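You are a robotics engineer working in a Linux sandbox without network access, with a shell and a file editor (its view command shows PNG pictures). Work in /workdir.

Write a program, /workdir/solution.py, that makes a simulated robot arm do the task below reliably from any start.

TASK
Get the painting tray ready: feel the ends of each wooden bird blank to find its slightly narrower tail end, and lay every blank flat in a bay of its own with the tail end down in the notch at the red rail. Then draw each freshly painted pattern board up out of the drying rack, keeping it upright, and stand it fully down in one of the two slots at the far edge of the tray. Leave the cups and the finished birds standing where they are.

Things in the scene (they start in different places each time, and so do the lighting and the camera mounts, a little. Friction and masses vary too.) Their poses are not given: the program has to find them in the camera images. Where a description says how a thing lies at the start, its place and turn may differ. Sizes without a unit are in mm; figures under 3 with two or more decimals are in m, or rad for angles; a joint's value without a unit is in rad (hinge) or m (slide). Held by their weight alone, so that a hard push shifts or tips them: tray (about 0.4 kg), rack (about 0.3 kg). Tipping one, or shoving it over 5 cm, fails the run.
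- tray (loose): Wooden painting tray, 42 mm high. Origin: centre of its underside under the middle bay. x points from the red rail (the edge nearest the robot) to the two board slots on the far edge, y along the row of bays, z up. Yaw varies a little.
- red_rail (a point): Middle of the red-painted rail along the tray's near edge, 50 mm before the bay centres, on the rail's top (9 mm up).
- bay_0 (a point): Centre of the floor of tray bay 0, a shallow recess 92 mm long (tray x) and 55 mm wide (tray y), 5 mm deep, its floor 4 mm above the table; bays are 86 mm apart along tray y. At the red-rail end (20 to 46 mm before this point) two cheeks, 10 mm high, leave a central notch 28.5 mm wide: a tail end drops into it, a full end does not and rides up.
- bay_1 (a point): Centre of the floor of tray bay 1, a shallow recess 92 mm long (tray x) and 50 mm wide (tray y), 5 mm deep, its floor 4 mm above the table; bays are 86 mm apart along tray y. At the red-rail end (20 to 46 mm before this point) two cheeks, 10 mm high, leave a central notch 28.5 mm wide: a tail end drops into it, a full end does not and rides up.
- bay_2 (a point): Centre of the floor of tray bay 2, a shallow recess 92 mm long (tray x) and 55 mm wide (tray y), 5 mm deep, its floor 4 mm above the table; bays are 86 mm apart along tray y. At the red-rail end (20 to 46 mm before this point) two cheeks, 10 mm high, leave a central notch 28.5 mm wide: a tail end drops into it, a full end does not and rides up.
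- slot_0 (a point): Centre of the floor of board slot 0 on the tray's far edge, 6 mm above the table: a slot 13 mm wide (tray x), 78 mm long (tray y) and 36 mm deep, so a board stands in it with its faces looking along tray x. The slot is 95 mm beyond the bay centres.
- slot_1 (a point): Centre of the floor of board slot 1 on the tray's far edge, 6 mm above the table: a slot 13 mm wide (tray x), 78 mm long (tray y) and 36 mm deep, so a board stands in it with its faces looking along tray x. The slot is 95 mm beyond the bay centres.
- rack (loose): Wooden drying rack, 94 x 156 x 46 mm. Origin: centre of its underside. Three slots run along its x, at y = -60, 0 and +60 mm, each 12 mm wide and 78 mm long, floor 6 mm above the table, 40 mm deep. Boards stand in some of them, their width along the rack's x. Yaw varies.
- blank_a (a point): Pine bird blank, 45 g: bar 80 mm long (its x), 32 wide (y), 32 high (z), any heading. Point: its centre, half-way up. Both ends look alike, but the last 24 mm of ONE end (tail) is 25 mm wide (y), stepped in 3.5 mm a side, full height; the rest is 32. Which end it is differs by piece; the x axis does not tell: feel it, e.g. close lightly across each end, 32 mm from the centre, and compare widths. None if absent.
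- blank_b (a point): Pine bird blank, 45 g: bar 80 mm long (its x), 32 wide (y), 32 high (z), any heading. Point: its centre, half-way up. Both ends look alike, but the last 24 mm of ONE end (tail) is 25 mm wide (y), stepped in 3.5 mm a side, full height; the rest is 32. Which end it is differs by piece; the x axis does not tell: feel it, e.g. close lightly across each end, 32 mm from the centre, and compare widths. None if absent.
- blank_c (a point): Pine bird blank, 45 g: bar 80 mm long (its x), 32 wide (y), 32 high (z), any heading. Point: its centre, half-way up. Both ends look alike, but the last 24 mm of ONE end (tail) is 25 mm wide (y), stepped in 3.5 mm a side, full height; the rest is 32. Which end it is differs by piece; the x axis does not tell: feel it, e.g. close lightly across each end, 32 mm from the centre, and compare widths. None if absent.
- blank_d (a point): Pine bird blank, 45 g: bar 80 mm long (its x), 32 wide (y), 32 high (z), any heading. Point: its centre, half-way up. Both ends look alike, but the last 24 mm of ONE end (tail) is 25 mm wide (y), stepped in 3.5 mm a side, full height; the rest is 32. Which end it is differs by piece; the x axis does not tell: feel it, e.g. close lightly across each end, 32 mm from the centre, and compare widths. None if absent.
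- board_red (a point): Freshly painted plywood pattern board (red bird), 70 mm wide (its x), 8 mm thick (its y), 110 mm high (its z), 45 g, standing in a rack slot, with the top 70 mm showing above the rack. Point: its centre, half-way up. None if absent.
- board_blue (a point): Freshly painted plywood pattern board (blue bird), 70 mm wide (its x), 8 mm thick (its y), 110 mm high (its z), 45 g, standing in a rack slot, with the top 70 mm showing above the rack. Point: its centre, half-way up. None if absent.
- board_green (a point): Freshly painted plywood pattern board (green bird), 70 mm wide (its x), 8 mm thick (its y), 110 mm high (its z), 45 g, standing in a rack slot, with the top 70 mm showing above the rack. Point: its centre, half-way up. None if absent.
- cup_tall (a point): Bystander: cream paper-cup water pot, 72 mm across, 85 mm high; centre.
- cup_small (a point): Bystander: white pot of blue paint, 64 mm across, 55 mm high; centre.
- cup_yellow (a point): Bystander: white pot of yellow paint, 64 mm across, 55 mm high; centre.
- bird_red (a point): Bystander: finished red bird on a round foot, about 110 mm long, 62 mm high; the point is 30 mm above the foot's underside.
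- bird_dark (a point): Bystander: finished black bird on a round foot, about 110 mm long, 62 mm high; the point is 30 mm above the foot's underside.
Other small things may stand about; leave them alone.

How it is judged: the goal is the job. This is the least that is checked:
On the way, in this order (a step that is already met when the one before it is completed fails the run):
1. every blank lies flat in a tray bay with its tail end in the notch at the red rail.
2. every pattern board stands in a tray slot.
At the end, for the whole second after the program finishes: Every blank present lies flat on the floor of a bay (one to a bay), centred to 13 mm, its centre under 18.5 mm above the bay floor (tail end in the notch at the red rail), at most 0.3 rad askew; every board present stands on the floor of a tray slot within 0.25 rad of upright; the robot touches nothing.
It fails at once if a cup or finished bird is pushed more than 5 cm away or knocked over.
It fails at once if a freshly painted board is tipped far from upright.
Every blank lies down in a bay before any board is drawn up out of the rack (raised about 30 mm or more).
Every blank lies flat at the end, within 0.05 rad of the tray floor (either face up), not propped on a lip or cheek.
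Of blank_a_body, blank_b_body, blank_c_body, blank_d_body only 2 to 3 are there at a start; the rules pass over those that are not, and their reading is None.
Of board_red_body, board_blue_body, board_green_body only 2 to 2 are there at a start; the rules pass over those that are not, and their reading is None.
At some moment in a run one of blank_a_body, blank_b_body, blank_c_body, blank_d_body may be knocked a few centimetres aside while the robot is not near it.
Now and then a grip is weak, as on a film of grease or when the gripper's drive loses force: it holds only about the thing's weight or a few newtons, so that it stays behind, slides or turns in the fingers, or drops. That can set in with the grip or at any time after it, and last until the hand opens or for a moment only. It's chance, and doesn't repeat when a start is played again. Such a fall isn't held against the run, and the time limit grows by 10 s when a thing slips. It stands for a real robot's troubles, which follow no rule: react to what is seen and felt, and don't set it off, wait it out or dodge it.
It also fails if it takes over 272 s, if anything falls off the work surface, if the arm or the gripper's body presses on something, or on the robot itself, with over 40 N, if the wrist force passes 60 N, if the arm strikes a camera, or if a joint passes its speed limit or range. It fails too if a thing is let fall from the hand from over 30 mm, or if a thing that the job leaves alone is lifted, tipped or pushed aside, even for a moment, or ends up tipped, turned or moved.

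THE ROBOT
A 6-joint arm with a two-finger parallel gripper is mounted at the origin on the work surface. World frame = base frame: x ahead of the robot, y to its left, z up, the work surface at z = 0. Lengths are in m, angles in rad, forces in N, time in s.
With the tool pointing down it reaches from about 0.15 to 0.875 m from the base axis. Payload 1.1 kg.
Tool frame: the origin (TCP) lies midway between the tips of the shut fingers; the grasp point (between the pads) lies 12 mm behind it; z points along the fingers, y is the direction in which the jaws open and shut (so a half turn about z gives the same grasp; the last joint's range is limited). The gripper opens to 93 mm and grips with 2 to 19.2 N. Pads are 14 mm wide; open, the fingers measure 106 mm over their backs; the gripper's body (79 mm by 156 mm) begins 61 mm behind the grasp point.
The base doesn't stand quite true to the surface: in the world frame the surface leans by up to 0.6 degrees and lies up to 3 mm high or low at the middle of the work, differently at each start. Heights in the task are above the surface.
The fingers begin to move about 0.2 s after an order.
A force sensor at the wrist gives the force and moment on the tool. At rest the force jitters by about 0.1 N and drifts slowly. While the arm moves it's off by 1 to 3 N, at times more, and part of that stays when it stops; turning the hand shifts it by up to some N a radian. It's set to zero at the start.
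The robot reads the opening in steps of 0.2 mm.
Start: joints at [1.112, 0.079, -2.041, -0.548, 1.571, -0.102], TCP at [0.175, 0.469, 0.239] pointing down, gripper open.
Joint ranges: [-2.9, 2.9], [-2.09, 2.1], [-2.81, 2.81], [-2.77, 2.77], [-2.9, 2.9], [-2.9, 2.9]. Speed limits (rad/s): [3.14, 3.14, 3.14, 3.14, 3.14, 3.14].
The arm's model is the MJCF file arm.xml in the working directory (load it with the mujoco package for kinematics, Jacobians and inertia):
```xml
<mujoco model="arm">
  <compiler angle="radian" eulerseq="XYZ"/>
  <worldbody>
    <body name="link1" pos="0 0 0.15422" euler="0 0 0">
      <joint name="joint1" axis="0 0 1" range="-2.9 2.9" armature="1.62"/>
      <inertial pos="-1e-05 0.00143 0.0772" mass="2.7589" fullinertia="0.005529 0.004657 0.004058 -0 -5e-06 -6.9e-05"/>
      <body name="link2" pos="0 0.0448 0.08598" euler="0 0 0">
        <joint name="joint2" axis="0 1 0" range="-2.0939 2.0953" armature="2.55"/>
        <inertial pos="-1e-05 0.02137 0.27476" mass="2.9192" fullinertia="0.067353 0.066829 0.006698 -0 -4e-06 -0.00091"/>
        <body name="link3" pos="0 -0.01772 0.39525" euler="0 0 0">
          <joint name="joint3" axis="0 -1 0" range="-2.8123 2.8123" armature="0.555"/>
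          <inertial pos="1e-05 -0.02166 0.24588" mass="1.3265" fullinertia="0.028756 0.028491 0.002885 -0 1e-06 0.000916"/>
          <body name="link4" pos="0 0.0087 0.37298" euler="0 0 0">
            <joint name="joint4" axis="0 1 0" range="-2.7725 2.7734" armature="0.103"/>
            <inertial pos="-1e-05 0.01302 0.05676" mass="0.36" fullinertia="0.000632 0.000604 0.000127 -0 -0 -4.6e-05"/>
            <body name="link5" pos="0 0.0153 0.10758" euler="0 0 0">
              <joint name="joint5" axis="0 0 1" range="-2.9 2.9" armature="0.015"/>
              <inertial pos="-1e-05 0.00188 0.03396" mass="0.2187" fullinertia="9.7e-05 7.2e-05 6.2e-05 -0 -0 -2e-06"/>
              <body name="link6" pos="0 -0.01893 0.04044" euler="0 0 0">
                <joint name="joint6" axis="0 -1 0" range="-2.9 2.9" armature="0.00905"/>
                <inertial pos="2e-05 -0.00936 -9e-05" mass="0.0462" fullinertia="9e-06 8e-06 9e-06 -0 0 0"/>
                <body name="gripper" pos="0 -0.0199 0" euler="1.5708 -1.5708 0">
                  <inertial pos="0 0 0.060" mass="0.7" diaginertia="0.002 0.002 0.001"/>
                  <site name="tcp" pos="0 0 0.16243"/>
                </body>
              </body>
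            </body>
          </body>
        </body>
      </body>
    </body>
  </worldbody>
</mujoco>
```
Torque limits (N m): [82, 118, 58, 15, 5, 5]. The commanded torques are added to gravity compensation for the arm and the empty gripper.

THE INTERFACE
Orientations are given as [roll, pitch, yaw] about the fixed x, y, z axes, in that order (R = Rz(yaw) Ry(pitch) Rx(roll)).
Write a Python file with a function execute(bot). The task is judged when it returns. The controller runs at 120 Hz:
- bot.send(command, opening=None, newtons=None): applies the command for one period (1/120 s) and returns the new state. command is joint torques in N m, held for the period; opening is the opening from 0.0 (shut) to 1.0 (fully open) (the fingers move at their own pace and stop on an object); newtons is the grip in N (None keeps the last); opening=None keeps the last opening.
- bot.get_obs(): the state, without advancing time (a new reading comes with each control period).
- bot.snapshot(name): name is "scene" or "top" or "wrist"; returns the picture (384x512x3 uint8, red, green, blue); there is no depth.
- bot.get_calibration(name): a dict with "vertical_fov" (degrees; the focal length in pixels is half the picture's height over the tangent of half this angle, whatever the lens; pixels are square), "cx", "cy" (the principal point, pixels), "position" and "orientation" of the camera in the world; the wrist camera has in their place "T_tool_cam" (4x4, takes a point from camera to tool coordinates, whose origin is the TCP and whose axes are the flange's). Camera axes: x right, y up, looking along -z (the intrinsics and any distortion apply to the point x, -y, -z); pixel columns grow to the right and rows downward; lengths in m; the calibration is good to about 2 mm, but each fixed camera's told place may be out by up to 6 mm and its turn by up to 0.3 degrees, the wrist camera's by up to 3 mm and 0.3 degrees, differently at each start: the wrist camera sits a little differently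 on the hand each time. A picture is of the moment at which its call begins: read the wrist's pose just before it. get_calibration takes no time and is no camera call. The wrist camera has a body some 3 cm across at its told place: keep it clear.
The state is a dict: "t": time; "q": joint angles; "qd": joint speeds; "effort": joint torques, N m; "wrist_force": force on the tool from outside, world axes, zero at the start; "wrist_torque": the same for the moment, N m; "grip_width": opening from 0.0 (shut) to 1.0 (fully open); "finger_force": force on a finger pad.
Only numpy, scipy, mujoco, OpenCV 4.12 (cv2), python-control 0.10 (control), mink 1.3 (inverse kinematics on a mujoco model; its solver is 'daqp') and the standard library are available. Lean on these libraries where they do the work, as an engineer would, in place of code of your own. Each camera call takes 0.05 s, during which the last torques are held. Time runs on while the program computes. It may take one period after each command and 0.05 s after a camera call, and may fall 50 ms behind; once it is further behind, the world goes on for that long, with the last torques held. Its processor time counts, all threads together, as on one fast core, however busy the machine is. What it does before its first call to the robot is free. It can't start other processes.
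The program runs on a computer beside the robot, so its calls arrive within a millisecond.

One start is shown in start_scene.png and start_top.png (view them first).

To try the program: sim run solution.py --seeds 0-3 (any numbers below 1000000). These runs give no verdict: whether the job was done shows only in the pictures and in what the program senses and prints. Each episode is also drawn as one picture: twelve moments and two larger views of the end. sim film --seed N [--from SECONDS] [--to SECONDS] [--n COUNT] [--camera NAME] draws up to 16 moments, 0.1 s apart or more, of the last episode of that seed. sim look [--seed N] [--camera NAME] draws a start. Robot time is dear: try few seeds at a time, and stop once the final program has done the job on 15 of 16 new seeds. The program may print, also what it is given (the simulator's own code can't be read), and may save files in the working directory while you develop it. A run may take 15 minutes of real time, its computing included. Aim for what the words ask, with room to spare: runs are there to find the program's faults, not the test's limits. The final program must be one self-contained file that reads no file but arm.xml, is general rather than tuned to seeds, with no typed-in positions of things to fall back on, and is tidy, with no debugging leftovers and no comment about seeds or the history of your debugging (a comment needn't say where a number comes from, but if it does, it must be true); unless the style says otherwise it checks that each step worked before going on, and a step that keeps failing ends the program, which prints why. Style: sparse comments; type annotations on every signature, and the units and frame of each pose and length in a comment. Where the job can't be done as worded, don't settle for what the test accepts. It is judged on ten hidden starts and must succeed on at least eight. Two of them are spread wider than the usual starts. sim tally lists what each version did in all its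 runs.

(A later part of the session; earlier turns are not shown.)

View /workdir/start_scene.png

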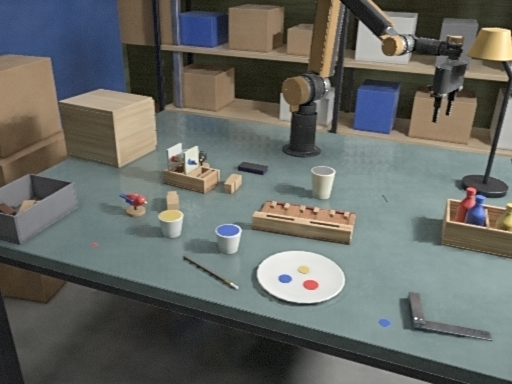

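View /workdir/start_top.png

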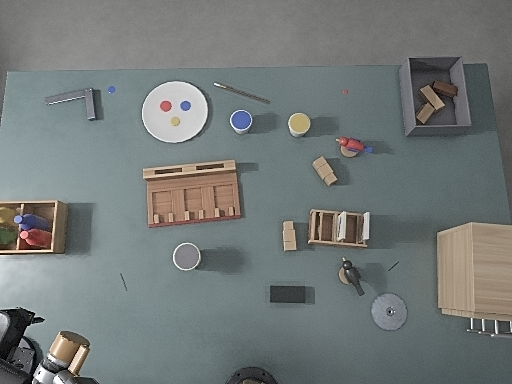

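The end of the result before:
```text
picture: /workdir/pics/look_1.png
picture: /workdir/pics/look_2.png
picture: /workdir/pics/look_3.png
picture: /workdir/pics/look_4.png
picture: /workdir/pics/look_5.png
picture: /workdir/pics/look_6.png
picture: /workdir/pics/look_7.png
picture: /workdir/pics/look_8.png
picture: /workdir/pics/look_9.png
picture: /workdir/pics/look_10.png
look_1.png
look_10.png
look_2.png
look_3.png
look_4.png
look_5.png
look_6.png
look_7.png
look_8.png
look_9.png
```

```bash
cd /workdir; python -c "
import cv2,numpy as np
im=[cv2.imread(f'pics/look_{i}.png') for i in range(1,11)]
print([i.shape for i in im])
cv2.imwrite('m.png',np.vstack([np.hstack(im[0:3]),np.hstack(im[3:6]),np.hstack(im[6:9])]))
"
```

View /workdir/m.png

```text
[(384, 512, 3), (384, 512, 3), (384, 512, 3), (384, 512, 3), (384, 512, 3), (384, 512, 3), (384, 512, 3), (384, 512, 3), (384, 512, 3), (384, 512, 3)]
```

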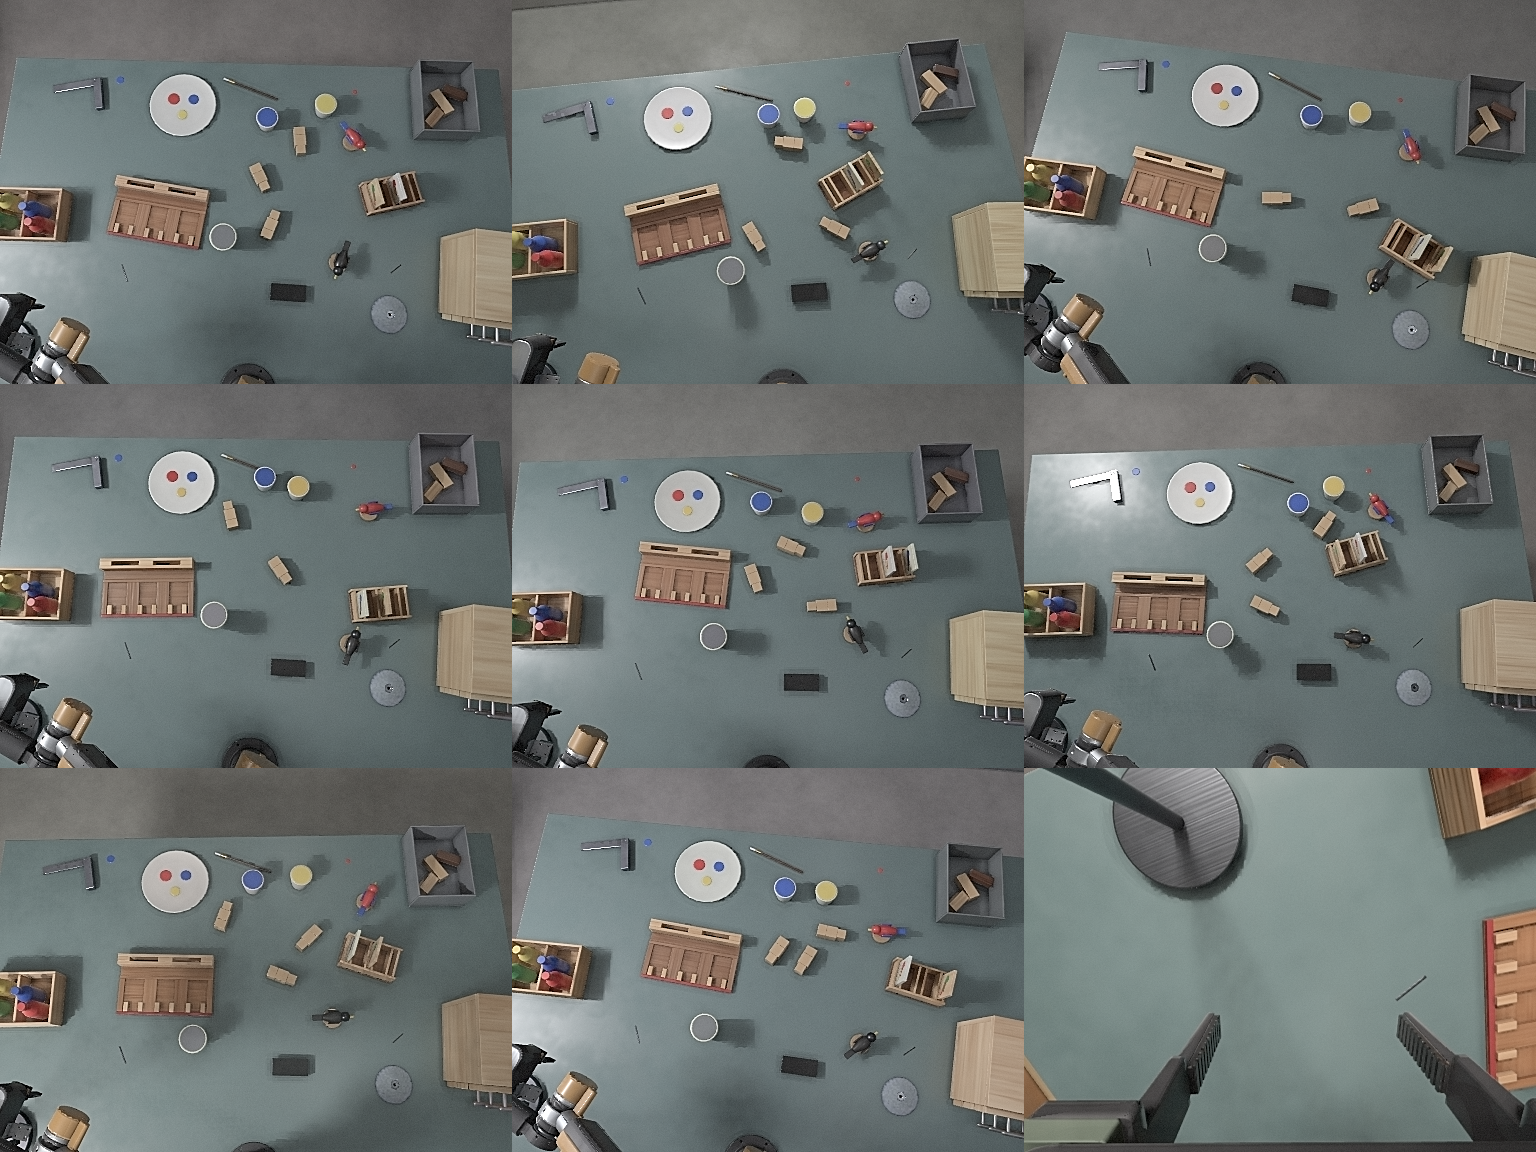

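```bash
cd /workdir; python -c "
import cv2,numpy as np
a=cv2.imread('pics/look_1.png')[80:290,90:440]
cv2.imwrite('m.png',cv2.resize(a,None,fx=4,fy=4,interpolation=cv2.INTER_CUBIC))
"
```

View /workdir/m.png

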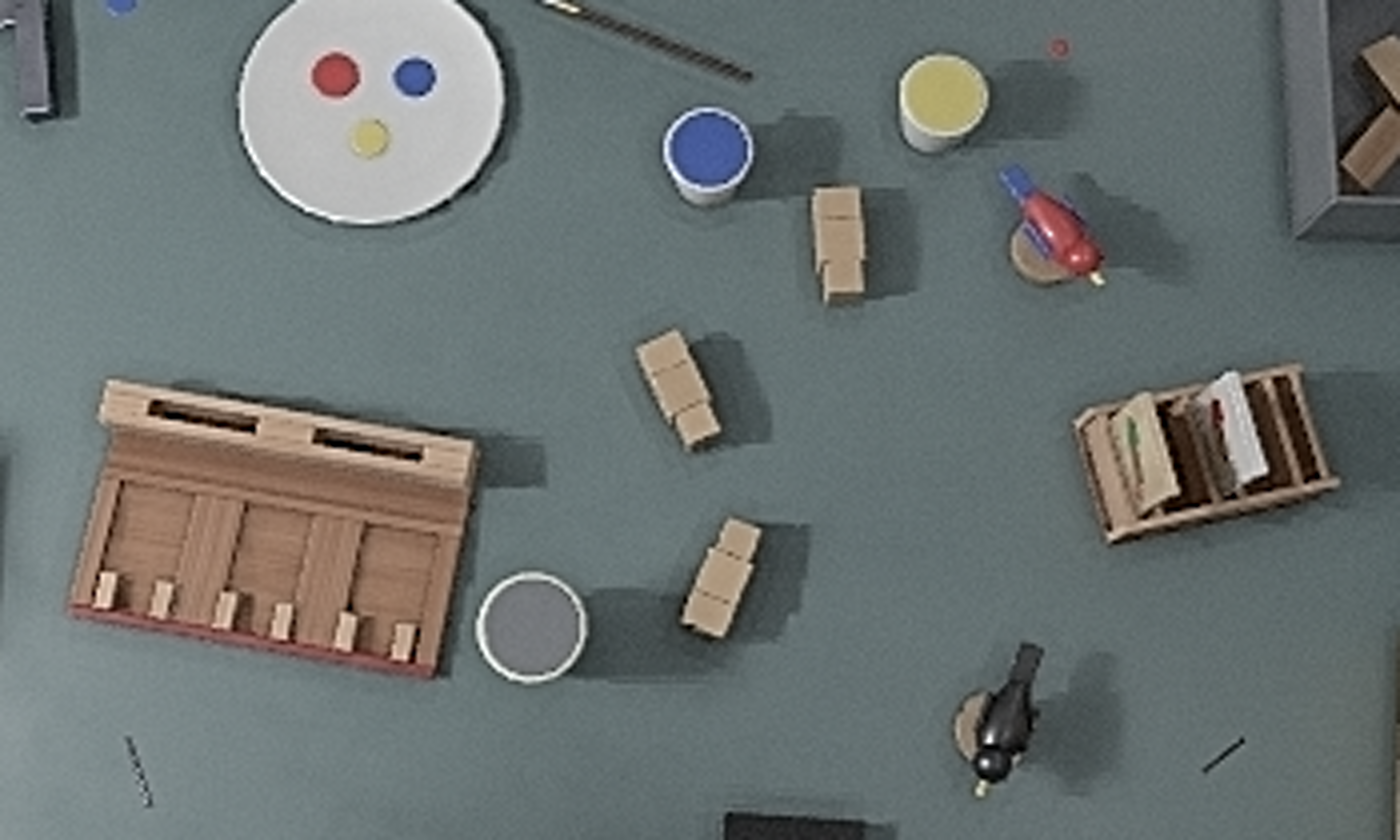

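```bash
cd /workdir; cat > core.py <<'E'
from __future__ import annotations
import numpy as np, mujoco, mink, cv2, pickle, time
from scipy.spatial.transform import Rotation
DT=1/120
def down(yaw):
    c,s=np.cos(yaw),np.sin(yaw)
    return np.array([[c,s,0],[s,-c,0],[0,0,-1.]])
class Arm:
    def __init__(s,bot):
        s.m=mujoco.MjModel.from_xml_path('arm.xml'); s.m.opt.gravity[:]=0; s.d=mujoco.MjData(s.m)
        s.cfg=mink.Configuration(s.m); s.task=mink.FrameTask('tcp','site',1.,1.)
        s.bot=bot; s.o=bot.get_obs(); s.q=s.o['q'].copy(); s.qd=np.zeros(6); s.I=np.zeros(6); s.cfg.update(s.q)
        T=s.pose(); s.p=T[:3,3].copy(); s.yaw=np.arctan2(T[1,0],T[0,0]); s.log=[]; s.M=np.zeros((6,6)); s.op=None; s.n=None
    def pose(s):
        s.d.qpos[:]=s.o['q']; mujoco.mj_kinematics(s.m,s.d); T=np.eye(4); T[:3,:3]=s.d.site_xmat[0].reshape(3,3); T[:3,3]=s.d.site_xpos[0]; return T
    def ik(s,p,yaw,n=2):
        s.task.set_target(mink.SE3.from_rotation_and_translation(mink.SO3.from_matrix(down(yaw)),p))
        for _ in range(n): s.cfg.integrate_inplace(mink.solve_ik(s.cfg,[s.task],1.,'daqp',1e-8,limits=[]),1.)
        return s.cfg.q.copy()
    def tick(s,q=None):
        if q is None: q=s.q
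        qd=(q-s.q)/DT; qdd=np.clip((qd-s.qd)/DT,-30,30); e=s.q-s.o['q']; ed=qd-s.o['qd']; s.q=q; s.qd=qd
        s.d.qpos[:]=s.o['q']; s.d.qvel[:]=s.o['qd']; mujoco.mj_forward(s.m,s.d); mujoco.mj_fullM(s.m,s.d,s.M) if False else None
        M=np.zeros((6,6))
        for i in range(6): mujoco.mj_mulM(s.m,s.d,M[i],np.eye(6)[i])
        w=28.
        s.I+=M@e*w*w*5*DT
        tau=M@(qdd+w*w*e+1.7*w*ed)+s.d.qfrc_bias+s.I
        s.o=s.bot.send(tau,s.op,s.n)
        s.log.append(np.r_[s.o['t'],s.q,s.o['q'],s.o['qd'],tau,s.I,s.o['wrist_force'],s.o['grip_width'],s.o['finger_force'],s.p,s.pose()[:3,3],s.o['wrist_torque']])
    def wait(s,t):
        for _ in range(int(t/DT)): s.tick()
    def move(s,p,yaw,v=.3):
        p=np.array(p,float); p0,y0=s.p.copy(),s.yaw; D=np.linalg.norm(p-p0)
        T=max(.4,1.875*D/v,1.875*abs(yaw-y0)/2.); n=int(T/DT)
        for i in range(1,n+1):
            u=i/n; u=u**3*(10-15*u+6*u*u); s.p=p0+(p-p0)*u; s.yaw=y0+(yaw-y0)*u; s.tick(s.ik(s.p,s.yaw))
E
cat > p1.py <<'E'
exec(open('core.py').read())
def ray(c,u,v,z):
    f=192/np.tan(np.radians(c['vertical_fov'])/2); R=Rotation.from_euler('xyz',c['orientation']).as_matrix()
    d=R@np.array([(u-c['cx'])/f,-(v-c['cy'])/f,-1]); return c['position']+d*(z-c['position'][2])/d[2]
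def execute(bot):
    a=Arm(bot); cal={n:bot.get_calibration(n) for n in ['top','scene','wrist']}; S=[]
    def snap(n,tag):
        T=a.pose(); S.append((n,tag,T,bot.snapshot(n))); a.o=bot.get_obs(); a.wait(.05)
    snap('top','s'); snap('scene','s'); snap('wrist','s')
    tray=ray(cal['top'],158,216,.01); bl=ray(cal['top'],260,177,.03); rack=ray(cal['top'],392,193,.046); print(tray,bl,rack)
    def look(p,z,yaw,tag):
        off=.0715-(z+.142-p[2])*.2821
        a.move([p[0]-off*np.cos(yaw),p[1]-off*np.sin(yaw),z],yaw,.45); a.wait(.4); snap('wrist',tag)
    a.move(a.p,a.yaw); look(tray,.2,0,'tray'); look(tray,.14,0,'tray');look(tray,.14,1.57,'tray');look(tray,.14,-1.57,'tray')
    look(bl,.14,-1.2,'b');look(bl,.14,0.4,'b');look(bl,.07,0.4,'b')
    a.op=.45;a.wait(1); snap('wrist','half'); a.op=0;a.n=3; a.wait(1.2); snap('wrist','shut'); a.op=1; look(bl,.2,0,'b')
    look(rack,.2,-1.3,'rack');look(rack,.2,.25,'rack');look(rack,.16,.25,'rack'); snap('scene','e'); snap('top','e')
    pickle.dump((cal,S,np.array(a.log)),open('d/p1.pkl','wb'))
E
sim run p1.py --seeds 0; cat > show.py <<'E'
import cv2,numpy as np
def mont(ims,n=3,f='m.png',s=1):
    ims=[cv2.resize(i,None,fx=s,fy=s,interpolation=cv2.INTER_CUBIC) for i in ims]
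    while len(ims)%n: ims.append(ims[0]*0)
    cv2.imwrite(f,np.vstack([np.hstack(ims[i:i+n]) for i in range(0,len(ims),n)])[:,:,::-1])
E
python -c "
import pickle,numpy as np;from show import *
np.set_printoptions(precision=3,suppress=True,linewidth=200)
c,S,L=pickle.load(open('d/p1.pkl','rb'))
mont([s[3] for s in S[3:]],4)
for r in L[::40]: print('%.2f'%r[0],(r[1:7]-r[7:13])*1e3,r[25:31],r[31:36],(r[36:39]-r[39:42])*1e3)
print(np.diff(L[:,0]).max())
"
```

View /workdir/m.png

```text
seed 0: ran (23.62 s)
  peaks (forces smoothed over 0.04 s; joint_speed as a share of its limit): {'wrist_N': 3.61, 'joint_speed': 0.65}
  printed:
    [0.46155867 0.26836581 0.01      ] [ 0.57695341 -0.01918788  0.03      ] [ 0.53479455 -0.38805228  0.046     ]
seed 0 drawn, picture: /workdir/pics/film_2_0.png
1 run
0.06 [-0.028 -0.004  0.023  0.018  0.001 -0.021] [-0.001  0.001  0.    -0.    -0.    -0.   ] [0.149 0.031 0.056 0.999 0.   ] [0.015 0.    0.01 ]
0.49 [ 0.02  -0.018 -0.141 -0.49   0.064 -0.026] [ 0.01  -0.063 -0.032 -0.046  0.001 -0.   ] [-0.073  0.023 -0.28   0.999  0.   ] [-0.002  0.048  0.016]
0.82 [-0.658 -0.6   -1.117 -1.084  0.029  2.227] [-0.256 -0.312 -0.254 -0.117 -0.002  0.002] [-0.843  0.38   0.2    0.999  0.   ] [ 0.202 -0.313 -0.062]
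1.16 [-0.171 -0.216 -0.339 -0.455 -0.002  6.779] [-0.955 -2.476 -1.008 -0.279 -0.015  0.108] [-0.007  0.61   0.105  0.999  0.   ] [ 0.051 -0.075  0.016]
1.49 [-0.321  0.94   2.544  1.248  0.046  2.684] [-1.774  1.148 -0.559 -0.303 -0.027  0.166] [1.214 0.628 0.19  0.999 0.   ] [0.701 0.417 0.505]
1.82 [-0.085  0.348  0.609  0.213  0.113 -0.938] [-2.57   3.131  1.01  -0.303 -0.036  0.182] [ 1.375 -0.744  0.196  0.999  0.   ] [0.193 0.077 0.057]
2.16 [ 0.234 -0.117 -0.001  1.046  0.06  -4.803] [-2.31   3.647  1.278 -0.236 -0.028  0.139] [ 0.87  -0.672 -0.582  0.999  0.   ] [-0.256  0.041 -0.091]
2.49 [ 0.327 -0.284 -0.144  1.08   0.046 -4.62 ] [-1.337  2.644  1.093 -0.06  -0.01   0.078] [ 0.636 -0.796 -0.415  0.999  0.   ] [-0.336  0.06  -0.068]
2.88 [ 0.836 -0.252 -1.742 -4.009  0.074 -2.02 ] [-0.003  1.832  0.387  0.002  0.015  0.02 ] [ 1.7   -1.416  1.014  0.999  0.   ] [-0.169  0.442 -0.036]
3.21 [ 0.121  0.05  -0.127  0.307  0.046  4.413] [ 1.372  3.876 -1.413 -0.359  0.041  0.08 ] [ 0.773 -1.193 -0.361  0.999  0.   ] [-0.152  0.012 -0.124]
3.54 [-0.02  -0.379  0.366  1.055  0.058 -0.069] [ 1.384  2.343 -0.975 -0.263  0.042  0.096] [ 0.77  -0.983  0.089  0.999  0.   ] [-0.001  0.001  0.195]
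3.92 [ -0.074  -0.57    0.059   0.952   0.04  -22.832] [ 1.413  0.459 -0.54  -0.167  0.044 -0.031] [ 0.416 -0.489 -0.351  0.999  0.   ] [-0.08  -0.071  0.189]
4.26 [ -0.019  -0.322  -0.38    0.37    0.048 -14.181] [ 1.363 -2.347 -0.891 -0.073  0.043 -0.279] [ 1.08  -1.272  0.45   0.999  0.   ] [-0.201 -0.093 -0.036]
4.59 [ 0.01  -0.016 -0.067 -0.396  0.05   0.437] [ 1.39  -2.715 -1.059 -0.068  0.045 -0.38 ] [ 0.314  0.038 -0.792  0.999  0.   ] [0.038 0.035 0.04 ]
4.92 [ 0.038  0.034 -0.062 -0.814  0.047 13.748] [ 1.394 -2.712 -1.066 -0.173  0.046 -0.276] [-0.377  0.329 -0.05   0.999  0.   ] [0.104 0.082 0.077]
5.26 [-0.017 -0.002 -0.071 -0.157  0.038 13.334] [ 1.35  -2.732 -1.063 -0.288  0.047 -0.096] [-0.698 -0.136  0.085  0.999  0.   ] [-0.    -0.002 -0.004]
5.64 [-0.006 -0.003 -0.052 -0.05   0.029  6.381] [ 1.263 -2.711 -1.137 -0.29   0.047  0.06 ] [-0.741  0.034 -0.195  0.999  0.   ] [-0.014 -0.004 -0.012]
5.97 [-0.305  0.006  0.106 -0.129  0.047  3.831] [ 0.966 -2.867 -1.128 -0.305  0.043  0.111] [-0.275 -0.143  0.369  0.999  0.   ] [ 0.148 -0.1    0.059]
6.31 [-0.475  0.001  0.037  0.045  0.045  7.252] [-0.86  -2.727 -1.069 -0.297  0.013  0.186] [-1.073 -0.24  -0.165  0.999  0.   ] [ 0.133 -0.208  0.008]
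6.64 [-0.003  0.007  0.043  0.184  0.04   7.127] [-1.347 -2.69  -1.073 -0.303  0.006  0.285] [ 0.616 -0.239  0.084  0.999  0.   ] [-0.018 -0.002 -0.014]
6.97 [0.018 0.008 0.032 0.062 0.057 4.13 ] [-1.386 -2.677 -1.075 -0.303  0.007  0.362] [ 0.864 -0.446  0.518  0.999  0.   ] [-0.008  0.019 -0.001]
7.31 [-0.007 -0.04  -0.011  0.032  0.055 -0.275] [-1.376 -2.706 -1.064 -0.293  0.009  0.388] [ 1.182 -1.187 -0.057  0.999  0.   ] [-0.01   0.003  0.012]
7.64 [-0.009 -0.014 -0.016 -0.009  0.074 -4.562] [-1.385 -2.721 -1.067 -0.291  0.011  0.357] [ 0.382 -2.242 -0.32   0.999  0.   ] [-0.008  0.008  0.002]
7.97 [-0.006  0.009 -0.016  0.019  0.069 -7.332] [-1.396 -2.73  -1.069 -0.29   0.013  0.276] [-0.444 -2.474 -0.158  0.999  0.   ] [-0.015  0.005 -0.014]
8.31 [-0.016  0.007  0.008 -0.183  0.082 -7.135] [-1.371 -2.669 -1.062 -0.304  0.015  0.177] [-0.447 -2.479  0.256  0.999  0.   ] [0.034 0.024 0.026]
8.64 [-0.033 -0.053 -0.042  0.292  0.084 -5.052] [-1.412 -2.765 -1.077 -0.311  0.016  0.101] [-0.405 -2.346  0.047  0.999  0.   ] [-0.065 -0.03  -0.032]
9.03 [-0.03  -0.036 -0.029  0.308  0.072 -5.042] [-1.483 -2.87  -1.14  -0.26   0.017  0.035] [-0.219 -2.334  0.137  0.999  0.   ] [-0.064 -0.03  -0.038]
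9.36 [  0.18    0.025   0.021  -0.251  -0.017 -13.423] [-1.005 -2.729 -1.069 -0.276  0.026 -0.097] [-0.128 -0.773  0.016  0.999  0.   ] [0.013 0.103 0.032]
9.69 [-0.376  1.381  2.572  5.111  0.091 -8.404] [-1.51   0.051 -0.013 -0.14   0.019 -0.254] [ 0.866 -2.583  0.049  0.999  0.   ] [ 0.095 -0.17  -0.456]
10.03 [-0.156  0.303  0.566  0.69   0.124  6.643] [-2.557  2.884  1.115  0.271  0.005 -0.268] [ 0.318 -1.069 -1.793  0.999  0.   ] [ 0.096 -0.071 -0.04 ]
10.36 [ 0.414 -0.142 -0.253 -0.158  0.069 10.246] [-2.213  3.284  1.257  0.295  0.015 -0.141] [ 0.388 -2.663 -0.028  0.999  0.   ] [-0.061  0.261  0.   ]
10.69 [ 0.427 -0.197 -0.295 -0.156  0.053 10.233] [-0.949  2.502  0.941  0.285  0.039 -0.007] [ 0.302 -2.203  0.099  0.999  0.   ] [-0.075  0.267  0.014]
11.07 [  0.385  -0.22   -0.338  -0.173   0.075 -21.28 ] [0.311 1.69  0.622 0.274 0.063 0.005] [ 0.007 -2.045 -0.751  0.999  0.   ] [-0.089  0.249  0.012]
11.41 [  0.118  -0.322  -0.512  -0.238   0.049 -15.419] [ 1.193  0.662  0.209  0.261  0.08  -0.258] [ 1.224 -2.811 -1.295  0.999  0.   ] [-0.152  0.097  0.008]
11.74 [-0.268 -0.479 -0.794 -0.344  0.042 -1.696] [ 1.042 -0.914 -0.423  0.241  0.077 -0.38 ] [ 1.308 -2.649  0.05   0.999  0.   ] [-0.251 -0.116 -0.003]
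12.07 [-0.552 -0.13  -0.167 -0.389  0.051 12.522] [-0.153 -2.599 -1.022  0.2    0.057 -0.302] [ 1.007 -0.032 -0.209  0.999  0.   ] [ 0.005 -0.31   0.063]
12.41 [-0.101 -0.046 -0.014 -0.373  0.063 13.043] [-1.274 -2.79  -1.141  0.14   0.039 -0.125] [ 0.194 -0.066 -0.134  0.999  0.   ] [ 0.072 -0.055  0.076]
12.79 [-0.035  0.003 -0.004 -0.412  0.034  7.859] [-1.403 -3.035 -1.076  0.064  0.038  0.041] [ 0.633  0.233 -0.139  0.999  0.   ] [ 0.08  -0.023  0.058]
13.12 [ -0.103   1.701  -0.841  -4.063   0.056 -10.01 ] [-1.309  0.975 -0.888 -0.313  0.042  0.052] [-0.068 -0.781 -0.93   0.999  0.   ] [ 0.111 -0.062 -0.652]
13.46 [ 0.081 -0.488  0.443  1.306  0.044 -4.666] [-1.416  3.385 -1.208 -0.308  0.042 -0.078] [ 0.153 -0.29   0.089  0.999  0.   ] [0.05  0.048 0.236]
13.84 [ 0.09  -0.483  0.452  1.296  0.041 -0.012] [-1.132  1.194 -0.594 -0.189  0.048 -0.095] [ 0.388 -0.496 -0.119  0.999  0.   ] [0.056 0.051 0.238]
14.18 [ 0.095 -0.473  0.44   1.303  0.038 -0.019] [-0.845 -0.99   0.019 -0.07   0.054 -0.095] [ 0.254 -0.33  -0.032  0.472  0.   ] [0.047 0.054 0.227]
14.51 [ 0.078 -0.062  0.453  1.314  0.047 -0.015] [-0.561 -2.664  0.589  0.063  0.06  -0.096] [ 0.419 -0.384  0.243  0.451  0.   ] [-0.019  0.056  0.001]
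14.89 [ 0.094 -0.035  0.382  1.217  0.056 -0.016] [-0.312 -2.876  1.033  0.237  0.066 -0.096] [ 0.347 -0.62   0.183  0.451  0.   ] [-0.039  0.07  -0.025]
15.22 [ 0.07  -0.052 -0.023  0.066  0.054 -0.019] [-0.042 -3.053  1.051  0.288  0.072 -0.096] [ 0.345 -0.522  0.294  0.031  0.   ] [-0.013  0.052  0.011]
15.56 [ 0.083  0.071 -0.028  0.049  0.054 -0.029] [ 0.219 -2.805  0.981  0.309  0.078 -0.097] [ 0.345 -0.856  0.109  0.005  0.   ] [-0.032  0.062 -0.057]
15.89 [ 0.085  0.097 -0.029 -0.4    0.057 -0.036] [ 0.476 -2.455  0.91   0.314  0.084 -0.097] [ 0.456 -0.685  0.052  0.005  0.   ] [ 0.052  0.052 -0.005]
16.27 [ 0.229  0.51  -0.261 -0.05   0.049 24.612] [ 0.907 -2.054  0.895  0.275  0.093 -0.038] [ 0.872 -1.417 -2.283  0.005  0.   ] [-0.188  0.166 -0.376]
16.61 [ 0.146 -0.528  1.268  1.087 -0.485 -0.131] [ 1.458 -4.298  1.36   0.472  0.092  0.249] [ 1.377 -0.787  1.142  0.796  0.   ] [ 0.317 -0.049  0.728]
16.94 [ -0.078   0.615  -0.752  -2.083  -0.476 -14.255] [ 1.37  -2.898  1.205  0.279  0.076  0.09 ] [ 0.621 -0.85  -0.397  0.999  0.   ] [ 0.072 -0.152 -0.398]
17.32 [-1.068 -0.039 -1.611 -2.328 -0.533 -5.061] [ 0.444 -0.312  0.126  0.074  0.045 -0.072] [ 0.621 -0.328 -0.24   0.999  0.   ] [-0.227 -0.716 -0.368]
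17.66 [-0.162 -0.225 -0.457 -0.891 -0.534 14.476] [-0.945 -2.432 -0.997 -0.242  0.003  0.089] [-0.002  1.22   0.451  0.999  0.   ] [-0.038 -0.199  0.056]
17.99 [-0.25   0.664  1.556  4.187 -0.487  3.711] [-1.687  1.559  0.577  0.04  -0.024  0.194] [-0.408 -0.209 -0.741  0.999  0.   ] [-0.307 -0.127 -0.308]
18.32 [-0.075  0.249  0.443  0.44  -0.428 -1.69 ] [-2.339  3.149  1.211  0.296 -0.049  0.21 ] [ 1.056 -2.249  1.362  0.999  0.   ] [-0.017 -0.156 -0.019]
18.66 [ 0.119 -0.052 -0.083 -0.132 -0.452 -5.935] [-2.206  3.59   1.392  0.305 -0.059  0.154] [ 0.3   -2.349 -0.578  0.999  0.   ] [-0.015 -0.002  0.015]
18.99 [ 0.288 -0.218 -0.383 -0.212 -0.466 -5.483] [-1.467  2.848  1.101  0.287 -0.06   0.081] [-0.033 -2.349 -0.283  0.999  0.   ] [-0.019  0.147 -0.004]
19.38 [ 0.34  -0.241 -0.419 -0.209 -0.459 -9.579] [-0.553  1.96   0.739  0.271 -0.057  0.004] [-0.124 -2.168 -0.456  0.999  0.   ] [-0.007  0.185 -0.006]
19.71 [  0.189  -0.901  -1.468  -0.623  -0.467 -15.008] [ 1.106  0.124  0.031  0.247 -0.042 -0.174] [ 0.196 -2.338 -0.081  0.999  0.   ] [-0.291  0.294 -0.001]
20.04 [ 0.024 -0.163 -0.427 -1.521 -0.461 -8.32 ] [ 1.366 -2.514 -0.984  0.124 -0.053 -0.347] [ 0.124 -1.709 -0.067  0.999  0.   ] [ 0.063 -0.154  0.132]
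20.38 [ 0.024  0.019 -0.184 -1.696 -0.478  8.3  ] [ 1.428 -2.777 -1.079 -0.179 -0.066 -0.35 ] [ 1.349 -1.067 -0.113  0.999  0.   ] [ 0.156 -0.233  0.151]
20.71 [-0.017  0.041  0.013 -0.206 -0.483 13.389] [ 1.418 -2.927 -1.095 -0.283 -0.081 -0.184] [ 1.116 -0.262 -0.345  0.999  0.   ] [-0.034 -0.113  0.009]
21.04 [-0.028  0.042  0.015 -0.208 -0.481 13.357] [ 1.305 -2.69  -1.095 -0.312 -0.097 -0.008] [ 0.864 -0.49  -0.085  0.999  0.   ] [-0.037 -0.119  0.01 ]
21.43 [-0.89   1.099  0.779 -0.628  2.746 -1.098] [ 0.036 -0.084 -0.928 -0.312 -0.096  0.083] [ 1.154  0.379 -0.354  0.999  0.   ] [ 0.297 -0.297 -0.276]
21.76 [-0.092 -0.101  0.33   0.75   2.756 -8.049] [-1.447  3.181 -1.314 -0.323 -0.038 -0.004] [ 0.914 -0.25  -0.102  0.999  0.   ] [0.319 0.377 0.104]
22.19 [-0.013 -0.115  0.331  0.743  2.767 -1.254] [-1.342  2.537 -0.903 -0.251  0.047 -0.087] [ 0.941 -0.246 -0.122  0.999  0.   ] [0.354 0.419 0.115]
0.058399999999999785
```

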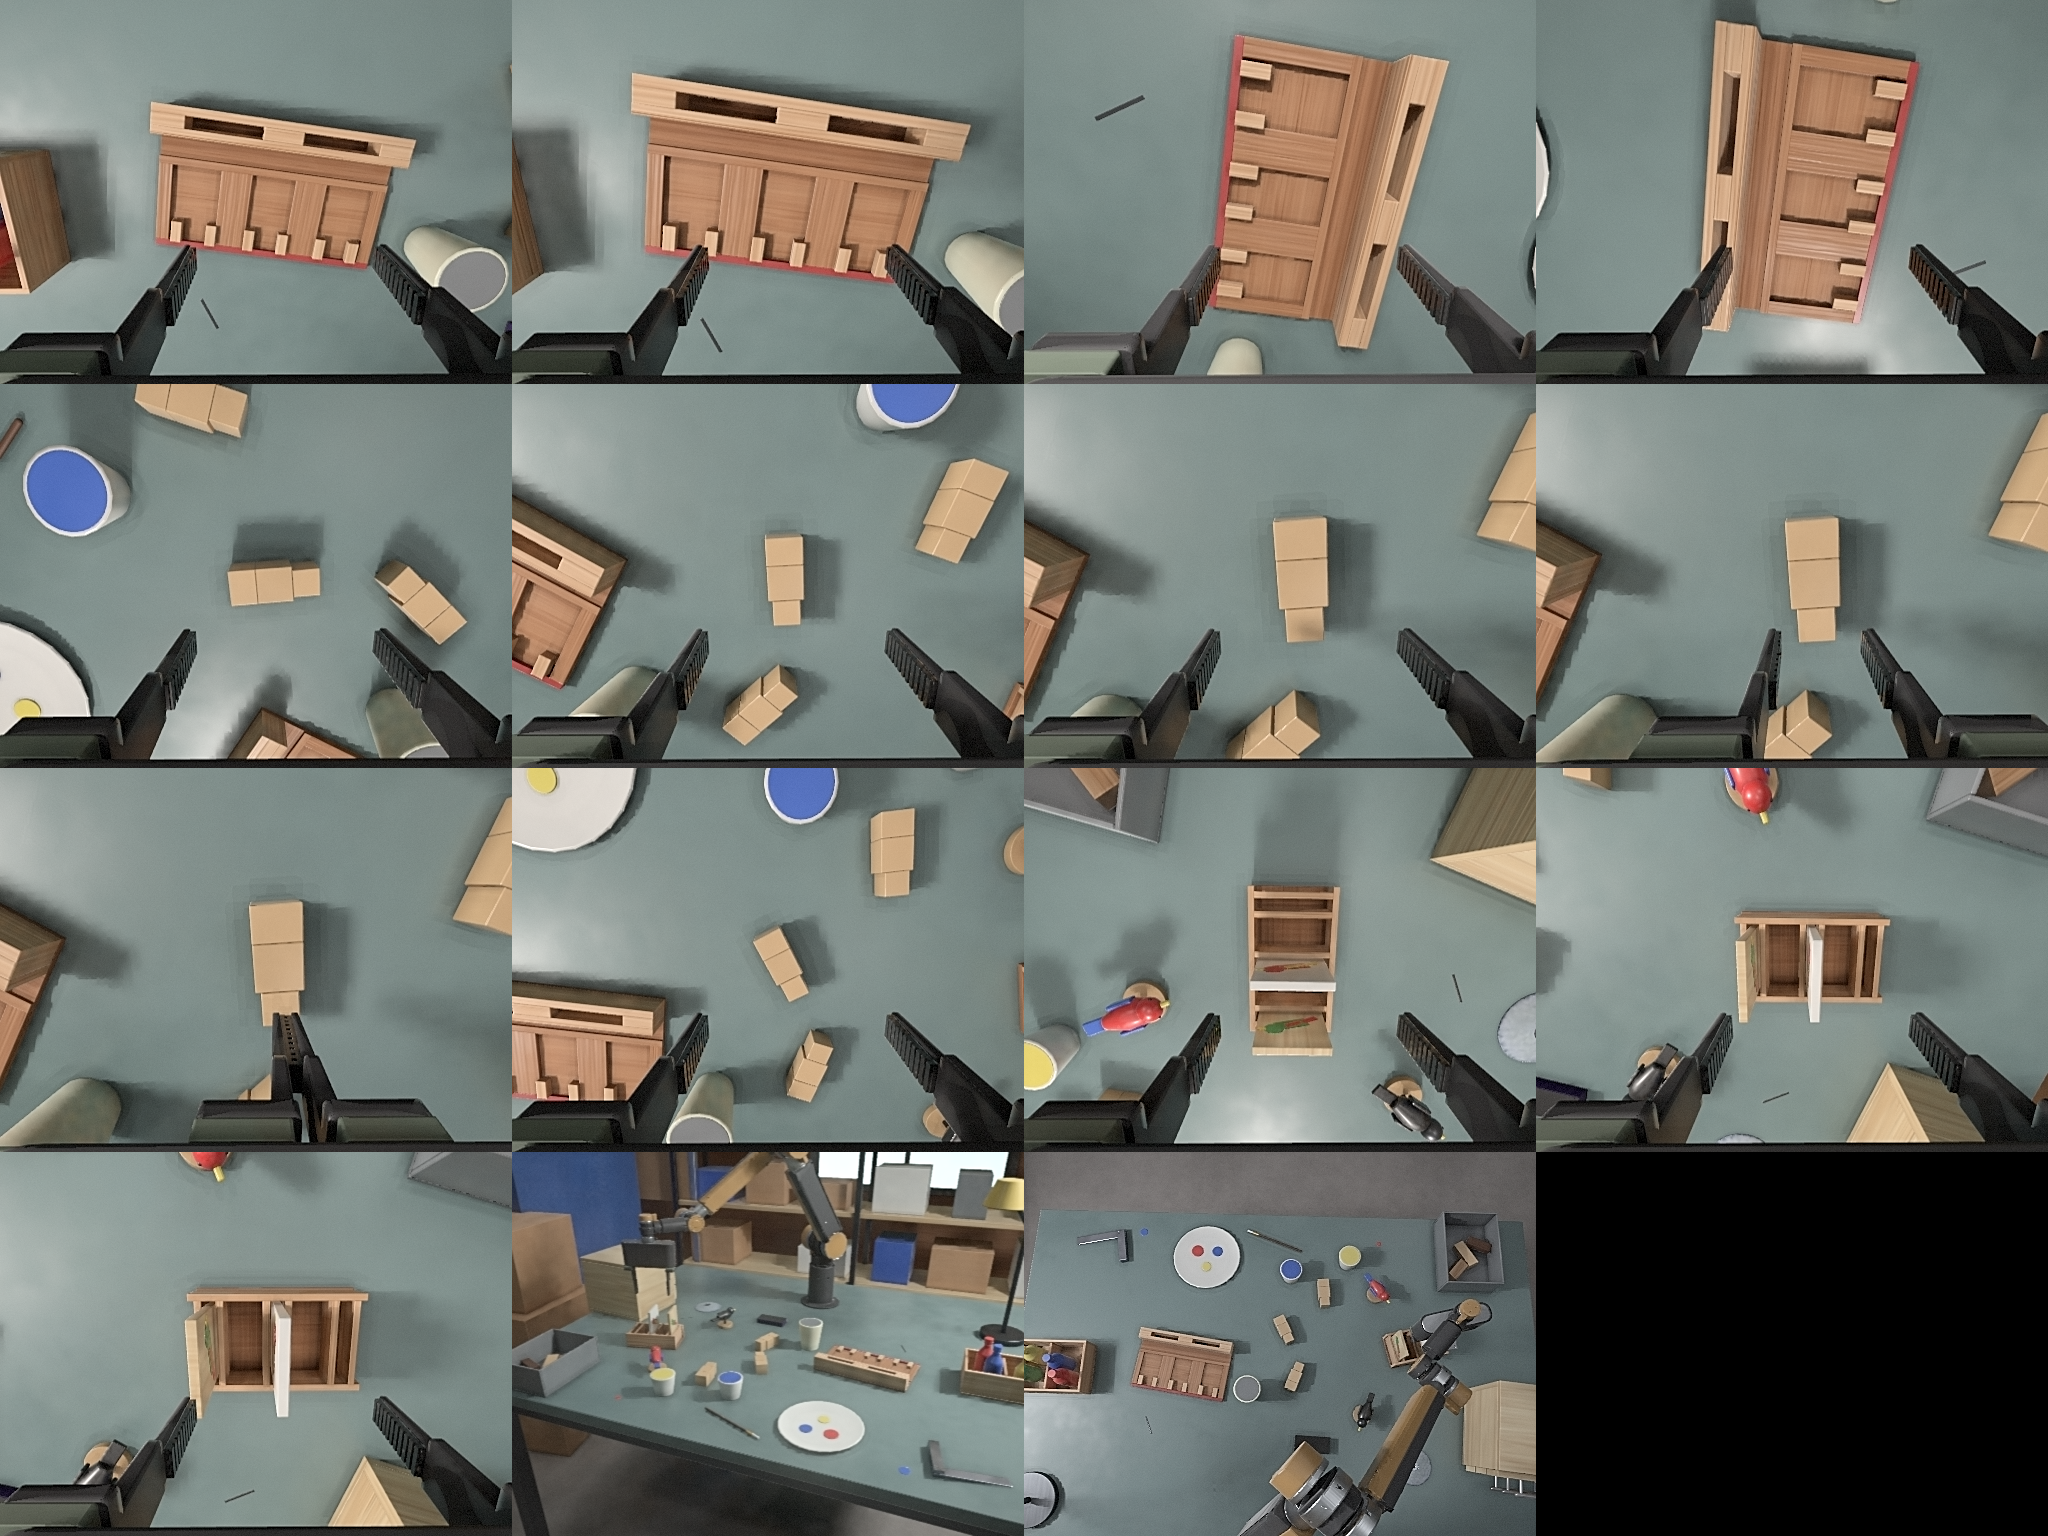

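```bash
cd /workdir; cat > rect.py <<'E'
import pickle,numpy as np,cv2;from show import *
from scipy.spatial.transform import Rotation
c,S,L=pickle.load(open('d/p1.pkl','rb'))
w=c['wrist'];f=192/np.tan(np.radians(w['vertical_fov'])/2)
def rect(s,x,y,yaw,z,hx=.13,hy=.15,r=.00033):
    T=s[2]@w['T_tool_cam']
    X,Y=np.meshgrid(np.arange(hx,-hx,-r),np.arange(hy,-hy,-r),indexing='ij')
    P=np.stack([x+X*np.cos(yaw)-Y*np.sin(yaw),y+X*np.sin(yaw)+Y*np.cos(yaw),X*0+z],-1)
    p=(P-T[:3,3])@T[:3,:3]
    im=cv2.remap(s[3],(w['cx']+f*p[...,0]/-p[...,2]).astype('f4'),(w['cy']-f*p[...,1]/-p[...,2]).astype('f4'),cv2.INTER_CUBIC)
    for k in range(-15,16):
        i=int((hx-k*.01)/r);j=int((hy-k*.01)/r)
        cv2.line(im,(j,0),(j,14 if k%5==0 else 6),(0,0,255));cv2.line(im,(0,i),(14 if k%5==0 else 6,i),(0,0,255))
    return im
if __name__=='__main__':
    mont([rect(S[i],.455,.268,-.12,z) for i in (4,5) for z in (.042,.009)],2)
    mont([S[i][3][60:340,100:420] for i in (13,15)],2,'m2.png',3)
E
python rect.py
```

View /workdir/m.png

View /workdir/m2.png

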